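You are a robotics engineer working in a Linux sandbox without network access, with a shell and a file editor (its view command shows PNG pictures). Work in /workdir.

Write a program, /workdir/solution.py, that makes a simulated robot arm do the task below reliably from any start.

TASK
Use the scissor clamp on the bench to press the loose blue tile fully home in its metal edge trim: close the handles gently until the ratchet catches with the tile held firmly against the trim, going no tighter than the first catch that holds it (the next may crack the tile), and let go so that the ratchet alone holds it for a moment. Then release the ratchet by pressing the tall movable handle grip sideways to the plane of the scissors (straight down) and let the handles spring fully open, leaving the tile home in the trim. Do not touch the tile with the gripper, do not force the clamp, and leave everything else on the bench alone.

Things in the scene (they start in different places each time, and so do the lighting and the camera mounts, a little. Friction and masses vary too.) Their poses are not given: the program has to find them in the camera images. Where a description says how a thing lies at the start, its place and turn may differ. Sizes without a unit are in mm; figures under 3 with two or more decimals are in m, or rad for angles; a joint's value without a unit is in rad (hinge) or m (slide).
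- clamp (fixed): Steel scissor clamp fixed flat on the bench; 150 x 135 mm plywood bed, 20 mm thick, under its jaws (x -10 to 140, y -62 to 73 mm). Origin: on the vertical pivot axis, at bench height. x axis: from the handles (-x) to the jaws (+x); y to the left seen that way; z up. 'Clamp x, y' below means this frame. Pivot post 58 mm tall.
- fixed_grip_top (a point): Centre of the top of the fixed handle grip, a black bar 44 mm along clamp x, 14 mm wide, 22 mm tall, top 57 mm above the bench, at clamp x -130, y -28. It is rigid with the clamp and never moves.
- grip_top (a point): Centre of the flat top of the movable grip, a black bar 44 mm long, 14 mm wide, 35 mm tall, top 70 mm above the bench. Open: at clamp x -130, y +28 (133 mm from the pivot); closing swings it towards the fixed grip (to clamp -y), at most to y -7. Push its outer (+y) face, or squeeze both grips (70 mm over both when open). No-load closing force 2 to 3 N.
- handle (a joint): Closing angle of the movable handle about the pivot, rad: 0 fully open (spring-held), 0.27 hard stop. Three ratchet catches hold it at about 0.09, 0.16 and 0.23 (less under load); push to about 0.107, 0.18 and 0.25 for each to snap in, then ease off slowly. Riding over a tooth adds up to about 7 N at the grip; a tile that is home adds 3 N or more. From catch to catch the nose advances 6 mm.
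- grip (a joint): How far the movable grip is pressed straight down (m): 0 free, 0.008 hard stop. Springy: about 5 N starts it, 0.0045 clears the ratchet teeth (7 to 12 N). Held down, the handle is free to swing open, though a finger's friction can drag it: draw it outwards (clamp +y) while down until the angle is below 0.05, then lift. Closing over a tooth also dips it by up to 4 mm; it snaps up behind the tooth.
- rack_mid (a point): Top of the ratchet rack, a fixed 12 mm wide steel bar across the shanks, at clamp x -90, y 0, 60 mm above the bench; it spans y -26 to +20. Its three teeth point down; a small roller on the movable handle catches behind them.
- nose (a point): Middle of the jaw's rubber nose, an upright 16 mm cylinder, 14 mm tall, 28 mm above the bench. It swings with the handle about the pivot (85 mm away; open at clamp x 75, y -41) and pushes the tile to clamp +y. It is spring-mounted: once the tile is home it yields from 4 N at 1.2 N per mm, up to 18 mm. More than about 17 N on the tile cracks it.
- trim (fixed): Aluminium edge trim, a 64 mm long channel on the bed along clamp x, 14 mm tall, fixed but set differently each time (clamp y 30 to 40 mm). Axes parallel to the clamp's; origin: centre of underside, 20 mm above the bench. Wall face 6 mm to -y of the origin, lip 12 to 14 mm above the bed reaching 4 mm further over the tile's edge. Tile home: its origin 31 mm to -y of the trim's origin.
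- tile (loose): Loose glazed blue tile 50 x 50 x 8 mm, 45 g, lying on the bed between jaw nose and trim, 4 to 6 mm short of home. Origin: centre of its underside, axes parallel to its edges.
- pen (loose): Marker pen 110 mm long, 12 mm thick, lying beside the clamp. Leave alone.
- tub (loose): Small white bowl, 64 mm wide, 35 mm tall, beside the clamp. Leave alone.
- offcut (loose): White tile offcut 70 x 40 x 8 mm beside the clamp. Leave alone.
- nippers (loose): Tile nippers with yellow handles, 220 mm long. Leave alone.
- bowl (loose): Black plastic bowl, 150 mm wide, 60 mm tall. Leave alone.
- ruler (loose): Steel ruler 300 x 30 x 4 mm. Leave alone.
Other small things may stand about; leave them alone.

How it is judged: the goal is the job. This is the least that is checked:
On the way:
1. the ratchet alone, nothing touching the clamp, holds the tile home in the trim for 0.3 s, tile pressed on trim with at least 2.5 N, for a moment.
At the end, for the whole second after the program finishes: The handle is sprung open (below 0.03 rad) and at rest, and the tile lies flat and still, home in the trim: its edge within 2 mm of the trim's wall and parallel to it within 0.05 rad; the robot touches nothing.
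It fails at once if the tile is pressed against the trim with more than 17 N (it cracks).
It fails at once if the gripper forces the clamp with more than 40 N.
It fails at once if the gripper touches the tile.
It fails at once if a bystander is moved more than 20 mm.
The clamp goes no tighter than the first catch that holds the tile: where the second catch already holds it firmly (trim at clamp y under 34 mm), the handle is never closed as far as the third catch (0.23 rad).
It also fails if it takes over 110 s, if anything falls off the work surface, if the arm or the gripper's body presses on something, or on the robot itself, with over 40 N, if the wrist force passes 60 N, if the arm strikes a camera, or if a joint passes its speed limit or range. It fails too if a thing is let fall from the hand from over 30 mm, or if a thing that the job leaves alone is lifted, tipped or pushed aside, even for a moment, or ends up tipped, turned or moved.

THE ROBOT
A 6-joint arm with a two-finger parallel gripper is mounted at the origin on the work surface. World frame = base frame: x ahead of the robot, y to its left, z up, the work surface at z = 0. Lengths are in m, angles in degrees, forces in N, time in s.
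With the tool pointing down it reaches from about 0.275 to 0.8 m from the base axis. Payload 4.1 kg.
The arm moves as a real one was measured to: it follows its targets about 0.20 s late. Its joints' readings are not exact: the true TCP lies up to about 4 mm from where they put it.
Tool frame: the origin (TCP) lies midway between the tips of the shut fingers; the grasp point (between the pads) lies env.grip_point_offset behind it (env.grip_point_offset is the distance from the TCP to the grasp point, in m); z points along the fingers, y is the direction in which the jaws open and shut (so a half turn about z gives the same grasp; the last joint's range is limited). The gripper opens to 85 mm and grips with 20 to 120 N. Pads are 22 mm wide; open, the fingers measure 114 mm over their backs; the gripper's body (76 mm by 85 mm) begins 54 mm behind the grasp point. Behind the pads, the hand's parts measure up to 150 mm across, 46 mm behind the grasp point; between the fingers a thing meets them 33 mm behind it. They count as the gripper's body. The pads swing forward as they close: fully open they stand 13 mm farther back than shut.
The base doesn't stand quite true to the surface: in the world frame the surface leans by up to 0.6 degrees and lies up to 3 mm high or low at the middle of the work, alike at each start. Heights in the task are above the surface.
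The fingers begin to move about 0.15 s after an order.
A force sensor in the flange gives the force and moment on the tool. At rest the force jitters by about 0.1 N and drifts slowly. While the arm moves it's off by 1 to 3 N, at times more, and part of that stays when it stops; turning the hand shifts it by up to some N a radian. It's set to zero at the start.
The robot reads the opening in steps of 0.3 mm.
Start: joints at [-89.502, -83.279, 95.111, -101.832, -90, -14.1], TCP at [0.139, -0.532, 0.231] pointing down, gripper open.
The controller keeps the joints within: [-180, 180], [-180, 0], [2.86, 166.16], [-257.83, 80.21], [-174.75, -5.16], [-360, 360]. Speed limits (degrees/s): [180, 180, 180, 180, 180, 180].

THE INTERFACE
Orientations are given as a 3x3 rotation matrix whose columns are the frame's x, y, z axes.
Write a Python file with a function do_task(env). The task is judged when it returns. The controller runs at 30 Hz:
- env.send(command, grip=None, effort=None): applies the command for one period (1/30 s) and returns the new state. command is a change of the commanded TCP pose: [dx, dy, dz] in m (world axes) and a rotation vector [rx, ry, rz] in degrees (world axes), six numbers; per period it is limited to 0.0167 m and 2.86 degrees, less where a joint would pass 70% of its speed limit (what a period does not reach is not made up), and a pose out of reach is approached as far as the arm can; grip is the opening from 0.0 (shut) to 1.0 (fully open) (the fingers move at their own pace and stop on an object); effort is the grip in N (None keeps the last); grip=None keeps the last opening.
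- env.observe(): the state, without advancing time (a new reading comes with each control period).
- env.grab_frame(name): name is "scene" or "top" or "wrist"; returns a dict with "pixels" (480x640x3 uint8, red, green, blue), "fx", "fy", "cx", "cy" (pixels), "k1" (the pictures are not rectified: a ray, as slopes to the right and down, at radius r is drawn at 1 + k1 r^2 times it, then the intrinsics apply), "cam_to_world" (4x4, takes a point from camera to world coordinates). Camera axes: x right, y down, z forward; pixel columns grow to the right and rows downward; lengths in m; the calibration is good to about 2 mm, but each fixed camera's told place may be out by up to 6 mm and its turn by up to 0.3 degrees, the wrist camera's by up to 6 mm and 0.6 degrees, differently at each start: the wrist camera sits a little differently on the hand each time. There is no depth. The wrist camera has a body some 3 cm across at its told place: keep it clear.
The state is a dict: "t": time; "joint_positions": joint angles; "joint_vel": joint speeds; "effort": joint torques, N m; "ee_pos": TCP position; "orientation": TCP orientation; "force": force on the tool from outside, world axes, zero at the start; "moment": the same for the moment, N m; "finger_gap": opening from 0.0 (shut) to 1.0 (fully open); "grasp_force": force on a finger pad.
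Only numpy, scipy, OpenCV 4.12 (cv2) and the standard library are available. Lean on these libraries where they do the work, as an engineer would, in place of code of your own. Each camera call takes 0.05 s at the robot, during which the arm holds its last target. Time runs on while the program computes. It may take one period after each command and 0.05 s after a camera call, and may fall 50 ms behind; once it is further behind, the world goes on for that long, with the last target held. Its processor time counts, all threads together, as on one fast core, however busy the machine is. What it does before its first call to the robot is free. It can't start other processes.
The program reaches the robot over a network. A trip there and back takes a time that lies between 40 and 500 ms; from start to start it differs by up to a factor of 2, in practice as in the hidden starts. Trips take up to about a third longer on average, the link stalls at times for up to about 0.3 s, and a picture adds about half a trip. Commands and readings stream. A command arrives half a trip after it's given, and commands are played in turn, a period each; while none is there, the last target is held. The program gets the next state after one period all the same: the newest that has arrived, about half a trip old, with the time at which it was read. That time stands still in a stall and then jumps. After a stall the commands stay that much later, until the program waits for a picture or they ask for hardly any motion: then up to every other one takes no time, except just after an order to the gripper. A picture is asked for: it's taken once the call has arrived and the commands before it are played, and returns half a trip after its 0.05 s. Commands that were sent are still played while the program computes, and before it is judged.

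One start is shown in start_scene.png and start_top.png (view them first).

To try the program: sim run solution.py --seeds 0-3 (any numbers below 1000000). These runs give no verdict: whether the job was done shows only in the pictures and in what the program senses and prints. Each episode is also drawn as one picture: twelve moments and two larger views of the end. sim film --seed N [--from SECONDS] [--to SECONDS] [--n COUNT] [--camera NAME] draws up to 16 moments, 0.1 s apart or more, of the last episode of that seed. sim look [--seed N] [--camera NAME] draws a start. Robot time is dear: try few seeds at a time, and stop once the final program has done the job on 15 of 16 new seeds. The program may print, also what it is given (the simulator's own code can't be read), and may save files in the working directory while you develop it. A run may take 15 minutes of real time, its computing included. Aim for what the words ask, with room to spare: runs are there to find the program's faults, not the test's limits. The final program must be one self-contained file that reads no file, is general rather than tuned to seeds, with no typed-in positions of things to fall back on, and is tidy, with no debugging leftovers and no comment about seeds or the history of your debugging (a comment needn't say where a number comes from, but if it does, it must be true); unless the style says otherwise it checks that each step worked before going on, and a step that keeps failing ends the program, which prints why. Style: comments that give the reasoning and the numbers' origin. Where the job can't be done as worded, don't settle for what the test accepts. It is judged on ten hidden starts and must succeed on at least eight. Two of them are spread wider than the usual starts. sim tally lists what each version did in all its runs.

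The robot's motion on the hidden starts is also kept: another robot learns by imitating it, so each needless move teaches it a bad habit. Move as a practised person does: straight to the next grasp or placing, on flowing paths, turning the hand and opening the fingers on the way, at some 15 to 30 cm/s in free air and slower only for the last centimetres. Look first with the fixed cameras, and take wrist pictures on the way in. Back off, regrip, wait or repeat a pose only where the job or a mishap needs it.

View /workdir/start_scene.png

View /workdir/start_top.png

```bash
cd /workdir; ls -la; sim --help; nproc; python3 -c "import cv2,scipy,numpy;print(cv2.__version__,scipy.__version__,numpy.__version__)"
```

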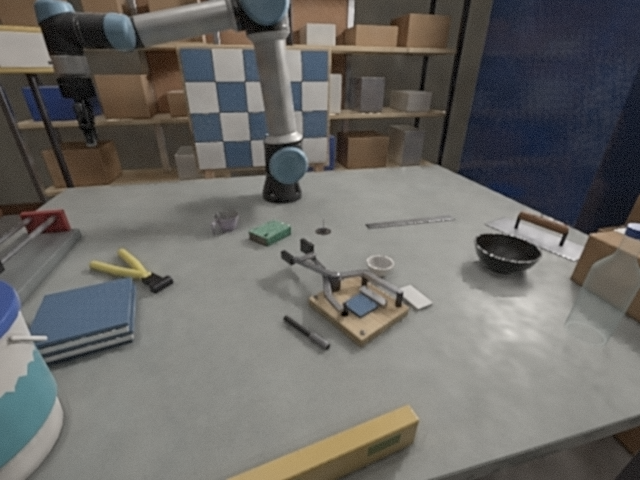

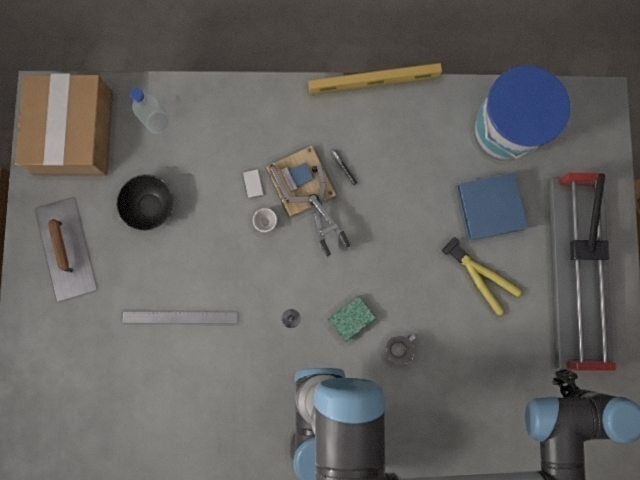

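```text
total 804
drwxr-xr-x  3 agent agent   4096 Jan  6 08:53 .
drwxr-xr-x 23 root  root    4096 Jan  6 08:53 ..
drwxr-xr-x  2 agent agent   4096 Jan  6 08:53 pics
-rw-r--r--  1 agent agent 436479 Jan  1  1970 start_scene.png
-rw-r--r--  1 agent agent 370695 Jan  1  1970 start_top.png
usage: sim [-h] {run,look,film,tally} ...

positional arguments:
  {run,look,film,tally}

options:
  -h, --help            show this help message and exit
4
4.12.0 1.16.1 2.3.5
```

```bash
cd /workdir; sim run --help; sim look --help; sim film --help; ls pics; for s in 1 2 3 4 5 6; do sim look --seed $s --camera top; done; sim look --seed 1 --camera wrist; ls pics
```

```text
usage: sim run [-h] [--seeds SEEDS] [--film] program

positional arguments:
  program

options:
  -h, --help     show this help message and exit
  --seeds SEEDS
  --film
usage: sim look [-h] [--seed SEED] [--camera CAMERA]

options:
  -h, --help       show this help message and exit
  --seed SEED
  --camera CAMERA
usage: sim film [-h] [--seed SEED] [--from START] [--to STOP] [--n N]
                [--camera CAMERA]

options:
  -h, --help       show this help message and exit
  --seed SEED
  --from START
  --to STOP
  --n N
  --camera CAMERA
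picture: /workdir/pics/look_1.png
picture: /workdir/pics/look_2.png
picture: /workdir/pics/look_3.png
picture: /workdir/pics/look_4.png
picture: /workdir/pics/look_5.png
picture: /workdir/pics/look_6.png
picture: /workdir/pics/look_7.png
look_1.png
look_2.png
look_3.png
look_4.png
look_5.png
look_6.png
look_7.png
```

```bash
cd /workdir; python3 -c "
import cv2,numpy as np
I=[cv2.imread(f'pics/look_{i}.png') for i in range(1,8)]
print([i.shape for i in I])
cv2.imwrite('m.png',np.vstack([np.hstack(I[0:3]),np.hstack(I[3:6])]))"
```

View /workdir/m.png

View /workdir/pics/look_7.png

```text
[(480, 640, 3), (480, 640, 3), (480, 640, 3), (480, 640, 3), (480, 640, 3), (480, 640, 3), (480, 640, 3)]
```

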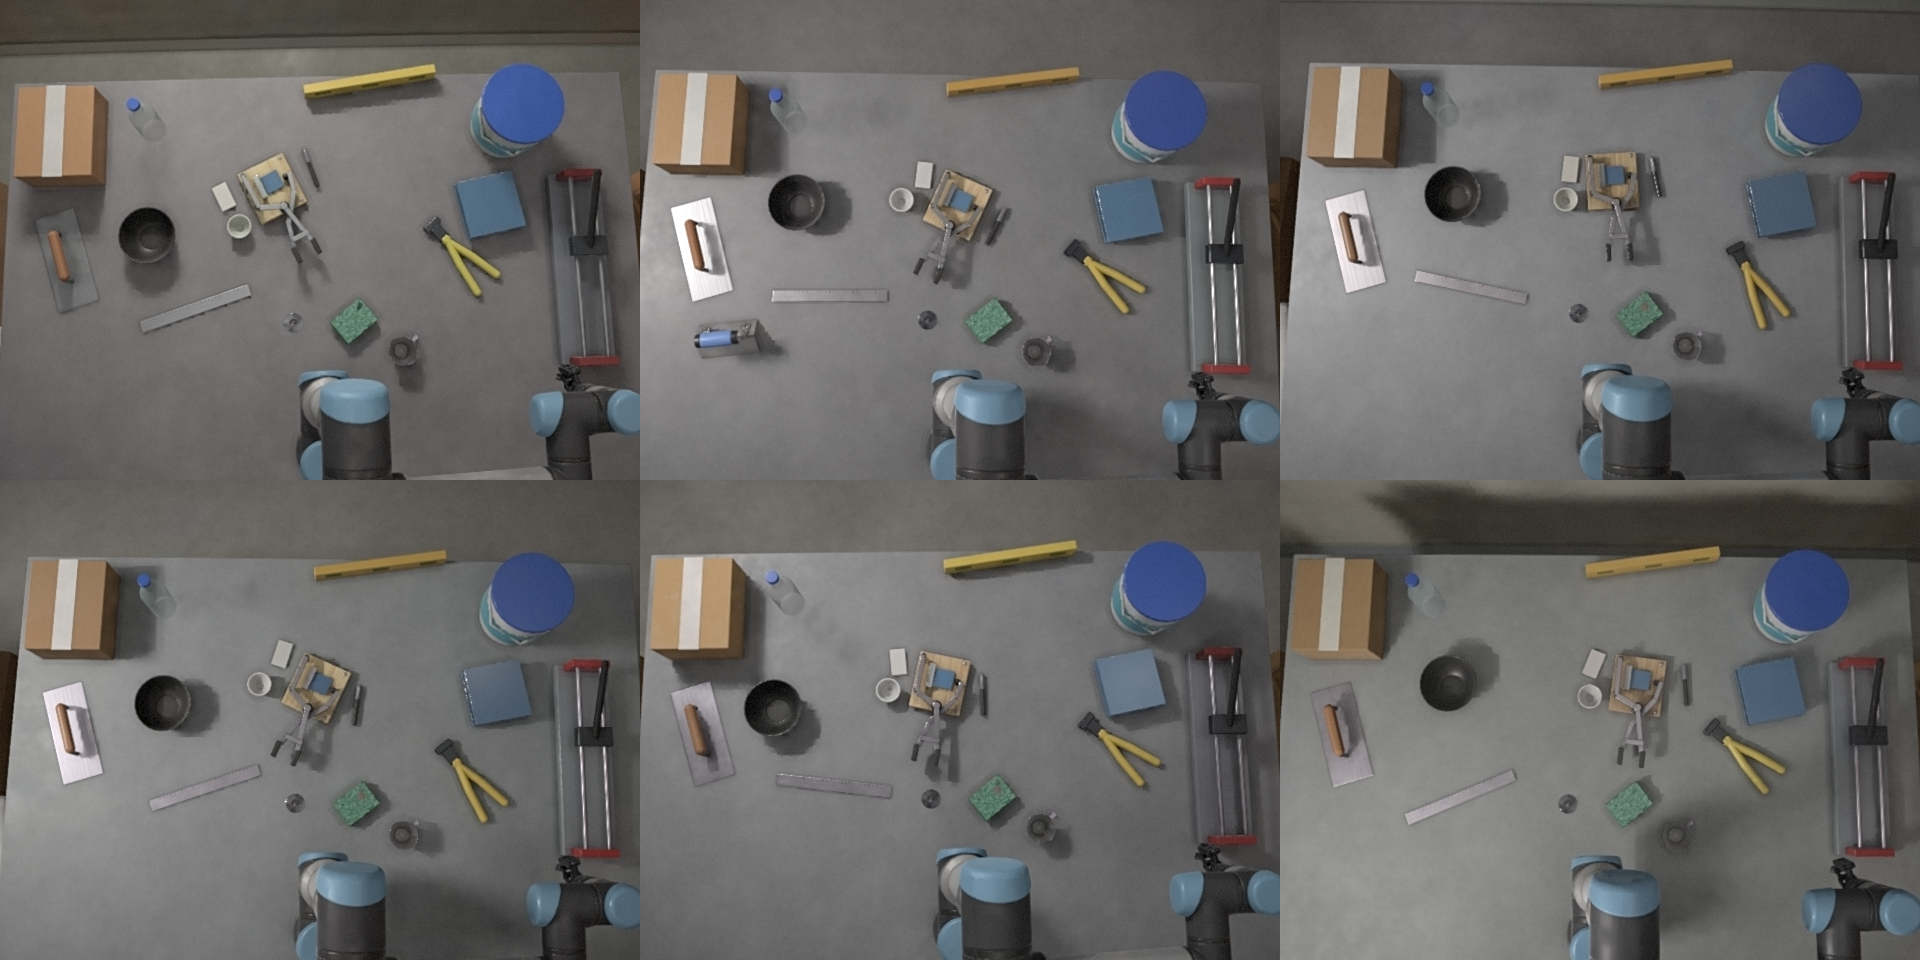

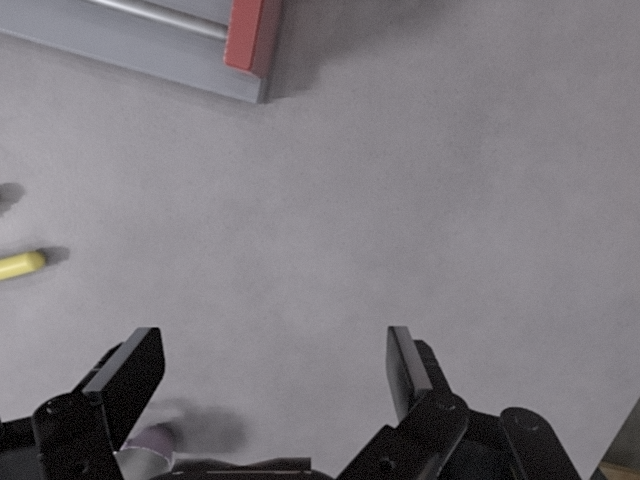

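```bash
cd /workdir; mkdir -p d; cat > p0.py <<'E'
import numpy as np, pickle, time
def do_task(env):
    np.set_printoptions(precision=4,suppress=True)
    s=env.observe(); print(s, env.grip_point_offset)
    F={n:env.grab_frame(n) for n in ("top","scene","wrist")}
    for n,f in F.items(): print(n,{k:v for k,v in f.items() if k!='pixels'})
    print(env.observe()['t'])
    pickle.dump((s,F),open('d/p0_%d.pkl'%int(time.time()*1000),'wb'))
E
sim run p0.py --seeds 1; ls d
```

```text
seed 1: ran (2.73 s)
  peaks (forces smoothed over 0.04 s; joint_speed as a share of its limit): {'wrist_N': 0.02, 'joint_speed': 0.0}
  printed:
    {'t': 0.0, 'joint_positions': array([ -89.5017,  -83.2794,   95.1108, -101.8322,  -90.0002,  -14.1003]), 'joint_vel': array([-0.0158,  0.0059, -0.0673,  0.0091,  0.0178,  0.0351]), 'effort': array([ -0.226 , -27.4749, -22.696 ,  -2.5546,   0.0246,   0.0284]), 'ee_pos': array([ 0.1386, -0.5322,  0.2313]), 'orientation': array([[ 0.252 , -0.9677, -0.    ],
           [-0.9677, -0.252 , -0.    ],
           [ 0.    ,  0.    , -1.    ]]), 'force': array([0., 0., 0.]), 'moment': array([0.0141, 0.0094, 0.0053]), 'grasp_force': 0.0, 'finger_gap': 1.0016861826697891} 0.0187
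    top {'fx': 648.9054562273773, 'fy': 648.9054562273773, 'cx': 314.6991533223587, 'cy': 230.60025123117285, 'k1': -0.041790059032332225, 'cam_to_world': array([[-0.0199, -0.9868,  0.1608,  0.2816],
           [-0.9998,  0.0213,  0.0067,  0.0162],
           [-0.01  , -0.1606, -0.987 ,  1.7041],
           [ 0.    ,  0.    ,  0.    ,  1.    ]])}
    scene {'fx': 320.50604293414733, 'fy': 320.50604293414733, 'cx': 319.67310561604233, 'cy': 241.15532152378105, 'k1': -0.015462263887054531, 'cam_to_world': array([[ 0.2994,  0.4724, -0.829 ,  1.155 ],
           [ 0.954 , -0.1344,  0.268 , -0.1653],
           [ 0.0152, -0.8711, -0.4909,  0.4211],
           [ 0.    ,  0.    ,  0.    ,  1.    ]])}
    wrist {'fx': 386.6598320122103, 'fy': 386.6598320122103, 'cx': 321.7889962883506, 'cy': 243.06930017302645, 'k1': 0.02184464123002376, 'cam_to_world': array([[-0.9679, -0.2377, -0.0818,  0.1453],
           [-0.2514,  0.9165,  0.3113, -0.6169],
           [ 0.001 ,  0.3218, -0.9468,  0.3739],
           [ 0.    ,  0.    ,  0.    ,  1.    ]])}
    1.2167
1 run
p0_1799225719093.pkl
```

```bash
cd /workdir; cat > v.py <<'E'
import cv2,numpy as np,pickle,glob
s,F=pickle.load(open(glob.glob('d/p0*')[0],'rb'))
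def proj(f,P):
    T=f['cam_to_world'];c=(P-T[:3,3])@T[:3,:3];x=c[...,:2]/c[...,2:]
    x=x*(1+f['k1']*(x**2).sum(-1,keepdims=True));return x*[f['fx'],f['fy']]+[f['cx'],f['cy']]
X,Y=np.meshgrid(np.arange(.8,.4,-.0005),np.arange(.3,-.1,-.0005),indexing='ij')
o=[]
for n in('top','scene'):
    uv=proj(F[n],np.dstack([X,Y,X*0+.02])).astype(np.float32)
    o.append(cv2.remap(F[n]['pixels'],uv,None,cv2.INTER_CUBIC)[...,::-1])
cv2.imwrite('m.png',np.hstack(o))
E
python3 v.py
```

View /workdir/m.png

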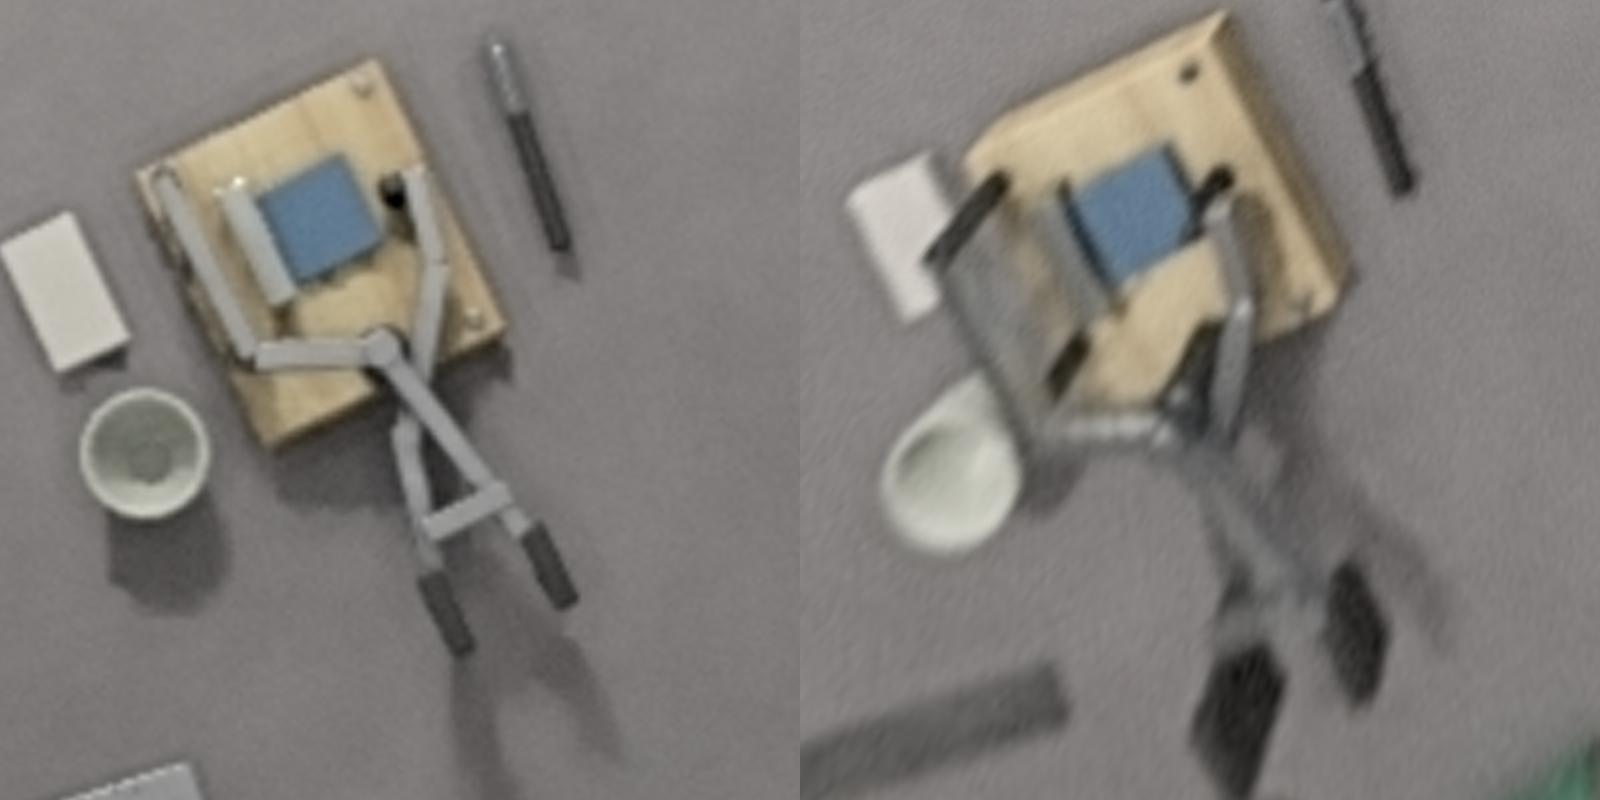

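```bash
cd /workdir; cat > lib.py <<'E'
import numpy as np, cv2
from scipy.spatial.transform import Rotation as Rot
from scipy.optimize import least_squares
MM=1e-3
def proj(f,P):
    T=f['cam_to_world'];c=(P-T[:3,3])@T[:3,:3];x=c[...,:2]/c[...,2:]
    x=x*(1+f['k1']*(x**2).sum(-1,keepdims=True));return x*[f['fx'],f['fy']]+[f['cx'],f['cy']]
def sample(img,uv):
    uv=np.asarray(uv,np.float32)
    return cv2.remap(img,uv,None,cv2.INTER_LINEAR,borderMode=cv2.BORDER_REPLICATE)
def rz(a): return Rot.from_euler('z',a).as_matrix()
def patch(x0,x1,y0,y1,z,step):
    X,Y=np.meshgrid(np.arange(x0,x1+.01,step),np.arange(y0,y1+.01,step))
    return np.c_[X.ravel(),Y.ravel(),np.full(X.size,z)]*MM
def coarse(f):
    rgb=cv2.GaussianBlur(f['pixels'].astype(np.float32),(0,0),.8)+8
    warm=(rgb[...,0]-rgb[...,2])/rgb.sum(2); light=np.log(rgb.mean(2))
    st=.003
    G=np.dstack(np.meshgrid(np.arange(.2,.95,st),np.arange(-.6,.6,st),[.025],indexing='ij'))
    w=sample(warm,proj(f,G))
    core=cv2.blur(w,(11,11)); 
    k=np.hypot(*np.mgrid[-22:23,-22:23])*st
    ring=((k>.04)&(k<.062)).astype(np.float32)
    around=cv2.filter2D(w,-1,ring/ring.sum())
    base=np.median(w)
    resp=np.minimum(around-base,base-core)
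    c=G[np.unravel_index(resp.argmax(),resp.shape)]
    bed=patch(-5,135,-57,68,20,7)
    out=patch(-24,154,-76,87,20,7); out=out[(abs(out[:,0]-.065)>.079)|(abs(out[:,1]-.0055)>.0715)]
    tile=(abs(bed[:,0]-.075)<.025)&(abs(bed[:,1])<.025)
    grips=np.r_[patch(-148,-112,25,31,70,6),patch(-148,-112,-31,-25,57,6)]
    beside=np.r_[[patch(-148,-112,y,y,60,6) for y in(-46,-10,10,46)]].reshape(-1,3)
    best=(-9,)
    def score(yaws,c,offs):
        r=[]
        for a in yaws:
            R=rz(a); O=c+offs
            v=lambda im,P:sample(im,proj(f,O[:,None]+(P-[.075,0,0])@R.T)).mean(1)
            s=v(warm,bed[~tile])-v(warm,out)+.2*(v(light,beside)-v(light,grips))
            i=s.argmax(); r.append((s[i],a,O[i]))
        return max(r,key=lambda t:t[0])
    c=c*[1,1,0]
    s,a,c=score(np.radians(np.arange(-180,180,5)),c,patch(-10,10,-10,10,0,5))
    s,a,c=score(a+np.radians(np.arange(-4,4.1,1)),c,patch(-4.5,4.5,-4.5,4.5,0,1.5))
    return c-rz(a)@[.075,0,0],a,s,resp.max()
E
cat > t.py <<'E'
from lib import *
import pickle,glob,time
s,F=pickle.load(open(glob.glob('d/p0*')[0],'rb'))
f=F['top'];o=[]
for p in [f'pics/look_{i}.png' for i in range(1,7)]+['start_top.png']:
    im=cv2.imread(p);f['pixels']=im[...,::-1].copy();t=time.time();r=coarse(f);print(r,time.time()-t)
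E
python3 t.py
cat lib.py > p1.py; cat >> p1.py <<'E'
import pickle,time
def do_task(env):
    s=env.observe(); top=env.grab_frame('top'); O,a,sc,_=coarse(top); print(O,a,sc)
    cur=[s['ee_pos'].copy(),Rot.from_matrix(s['orientation'])]
    C=rz(a); Rt=Rot.from_matrix(C@np.array([[0,-1,0],[-1,0,0],[0,0,-1.]]).T)
    def go(p,T):
        p0,R0=cur; rv=(Rt*R0.inv()).as_rotvec(degrees=True); n=int(T*30); u=np.linspace(0,1,n+1); u=10*u**3-15*u**4+6*u**5
        for d in np.diff(u): env.send(np.r_[(p-p0)*d,rv*d],grip=0.,effort=40)
        cur[:]=p,Rt
        for i in range(8): env.send(np.zeros(6))
    D=[]
    for p,T in(((-60,60,150),3.2),((-130,55,85),1.2)):
        go(O+C@np.array(p)*MM,T); f=env.grab_frame('wrist'); s=env.observe(); D.append((f,s)); print(s['t'],s['ee_pos']-cur[0],s['force'])
    pickle.dump((top,O,a,D),open('d/p1_%d.pkl'%int(time.time()*1000),'wb'))
E
```

```text
(array([0.61509045, 0.10612216, 0.        ]), np.float64(0.4537856055185257), np.float32(0.12277909), np.float32(0.06497362)) 0.4693262577056885
(array([0.56502692, 0.04019637, 0.        ]), np.float64(-0.4363323129985824), np.float32(0.14385211), np.float32(0.08452972)) 0.28701329231262207
(array([ 0.62551142, -0.03230893,  0.        ]), np.float64(0.017453292519943295), np.float32(0.15576234), np.float32(0.094738536)) 0.27224087715148926
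(array([0.55809045, 0.04537784, 0.        ]), np.float64(-0.4537856055185257), np.float32(0.17278628), np.float32(0.09056385)) 0.27098679542541504
(array([0.56572782, 0.07114414, 0.        ]), np.float64(-0.24434609527920612), np.float32(0.14895381), np.float32(0.08753415)) 0.27173423767089844
(array([ 0.55542337, -0.08176742,  0.        ]), np.float64(-0.15707963267948966), np.float32(0.12628466), np.float32(0.07771539)) 0.2760934829711914
(array([0.63498409, 0.02899475, 0.        ]), np.float64(0.41887902047863906), np.float32(0.14127634), np.float32(0.08163716)) 0.2841513156890869
```

```bash
cd /workdir; sim run p1.py --seeds 1-3; python3 -c "
import pickle,glob,cv2,numpy as np
R=[np.hstack([f['pixels'][...,::-1] for f,s in pickle.load(open(p,'rb'))[3]]) for p in sorted(glob.glob('d/p1*'))]
cv2.imwrite('m.png',np.vstack(R))"
```

View /workdir/m.png

```text
seed 1: ran (7.75 s, 0.08 s of it while the program computed)
  peaks (forces smoothed over 0.04 s; joint_speed as a share of its limit): {'wrist_N': 0.55, 'joint_speed': 0.37}
  printed:
    [0.61702692 0.10530363 0.        ] 0.4363323129985824 0.12346093
    4.3833 [-3.78273934e-05 -5.50995666e-05  2.76870390e-06] [ 0.63693246  0.73862667 -0.27083498]
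    6.3 [1.06546864e-04 5.70157609e-05 1.07812340e-04] [ 0.65478458  0.84833235 -0.08356463]
seed 2: ran (7.86 s, 0.15 s of it while the program computed)
  peaks (forces smoothed over 0.04 s; joint_speed as a share of its limit): {'wrist_N': 0.65, 'joint_speed': 0.47}
  printed:
    [0.57298409 0.02350525 0.        ] -0.41887902047863906 0.14290307
    4.4417 [-3.69872391e-05 -4.94105033e-05  7.38083723e-06] [-0.58769444 -1.08886491  0.12971578]
    6.3917 [ 1.72840099e-04 -6.59633957e-05  1.81313296e-04] [-0.38661068 -1.29646191 -0.16044296]
seed 3: ran (8.18 s, 0.17 s of it while the program computed)
  peaks (forces smoothed over 0.04 s; joint_speed as a share of its limit): {'wrist_N': 0.49, 'joint_speed': 0.33}
  printed:
    [ 0.6107854  -0.01903668  0.        ] 0.08726646259971647 0.16186719
    4.6167 [-5.85451254e-05 -7.36772663e-05  5.38638460e-06] [-0.42037799 -0.72202409 -0.14780657]
    6.7 [6.62691938e-05 1.19729336e-05 5.91710726e-05] [ 0.11360164 -0.09729795  0.28357395]
seed 1 drawn, picture: /workdir/pics/film_4_1.png
seed 2 drawn, picture: /workdir/pics/film_4_2.png
seed 3 drawn, picture: /workdir/pics/film_4_3.png
3 run
```

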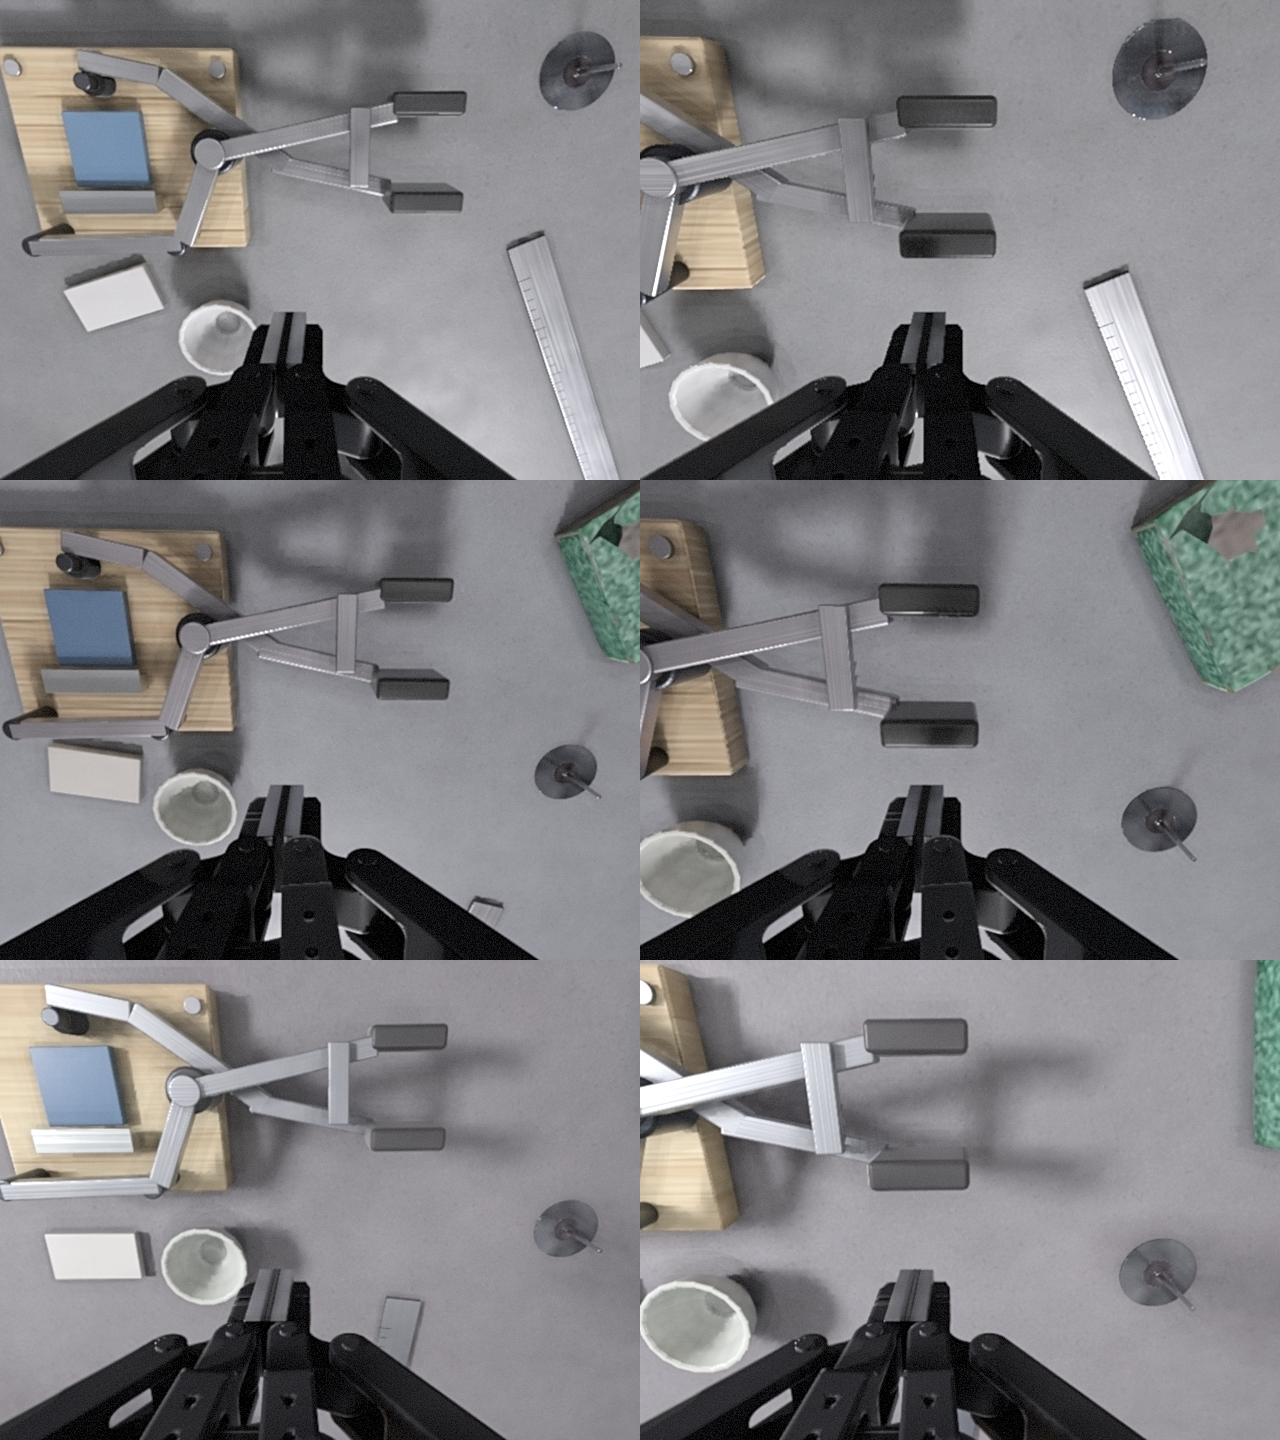

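```bash
cd /workdir; python3 -c "
import pickle,glob,cv2,numpy as np
R=[pickle.load(open(p,'rb'))[3][0][0]['pixels'][...,::-1] for p in sorted(glob.glob('d/p1*'))]
cv2.imwrite('m.png',np.vstack([cv2.resize(r[15:275,0:480],None,fx=3.5,fy=3.5,interpolation=cv2.INTER_CUBIC) for r in (R[0],R[2])]))
cv2.imwrite('m2.png',np.hstack([cv2.resize(((r[290:400,230:340]/255.)**.6*255).astype(np.uint8),None,fx=5,fy=5,interpolation=cv2.INTER_CUBIC) for r in R]))
from lib import *
for p in sorted(glob.glob('d/p1*')):
  for f,s in pickle.load(open(p,'rb'))[3]:
    R=s['orientation'];T=f['cam_to_world'];print((R.T@(T[:3,3]-s['ee_pos'])*1e3).round(1),f['fx'],f['k1'],proj(f,s['ee_pos']+np.array([[11,-7,0],[11,7,0],[11,0,0],[11,0,-18]])*MM@R.T).round(1).tolist(),s['finger_gap'])
"
```

View /workdir/m.png

View /workdir/m2.png

```text
[  83.9   14.9 -142.6] 386.6598320122103 0.02184464123002376 [[268.0, 299.5], [302.2, 299.5], [285.1, 299.5], [280.7, 322.2]] 0.0
[  83.5   13.9 -143.5] 386.6598320122103 0.02184464123002376 [[270.8, 297.7], [304.8, 297.6], [287.8, 297.6], [283.7, 320.0]] 0.0
[  84.    15.2 -142.6] 386.6598320122103 0.02184464123002376 [[267.2, 299.7], [301.4, 299.7], [284.3, 299.7], [279.9, 322.4]] 0.0
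[  83.5   14.4 -143.1] 386.6598320122103 0.02184464123002376 [[269.5, 298.3], [303.6, 298.2], [286.6, 298.2], [282.4, 320.7]] 0.0
[  83.8   15.3 -142.6] 386.6598320122103 0.02184464123002376 [[267.2, 299.4], [301.4, 299.3], [284.3, 299.4], [279.8, 322.1]] 0.0
[  83.5   14.4 -143. ] 386.6598320122103 0.02184464123002376 [[269.4, 298.3], [303.5, 298.3], [286.5, 298.3], [282.2, 320.8]] 0.0
```

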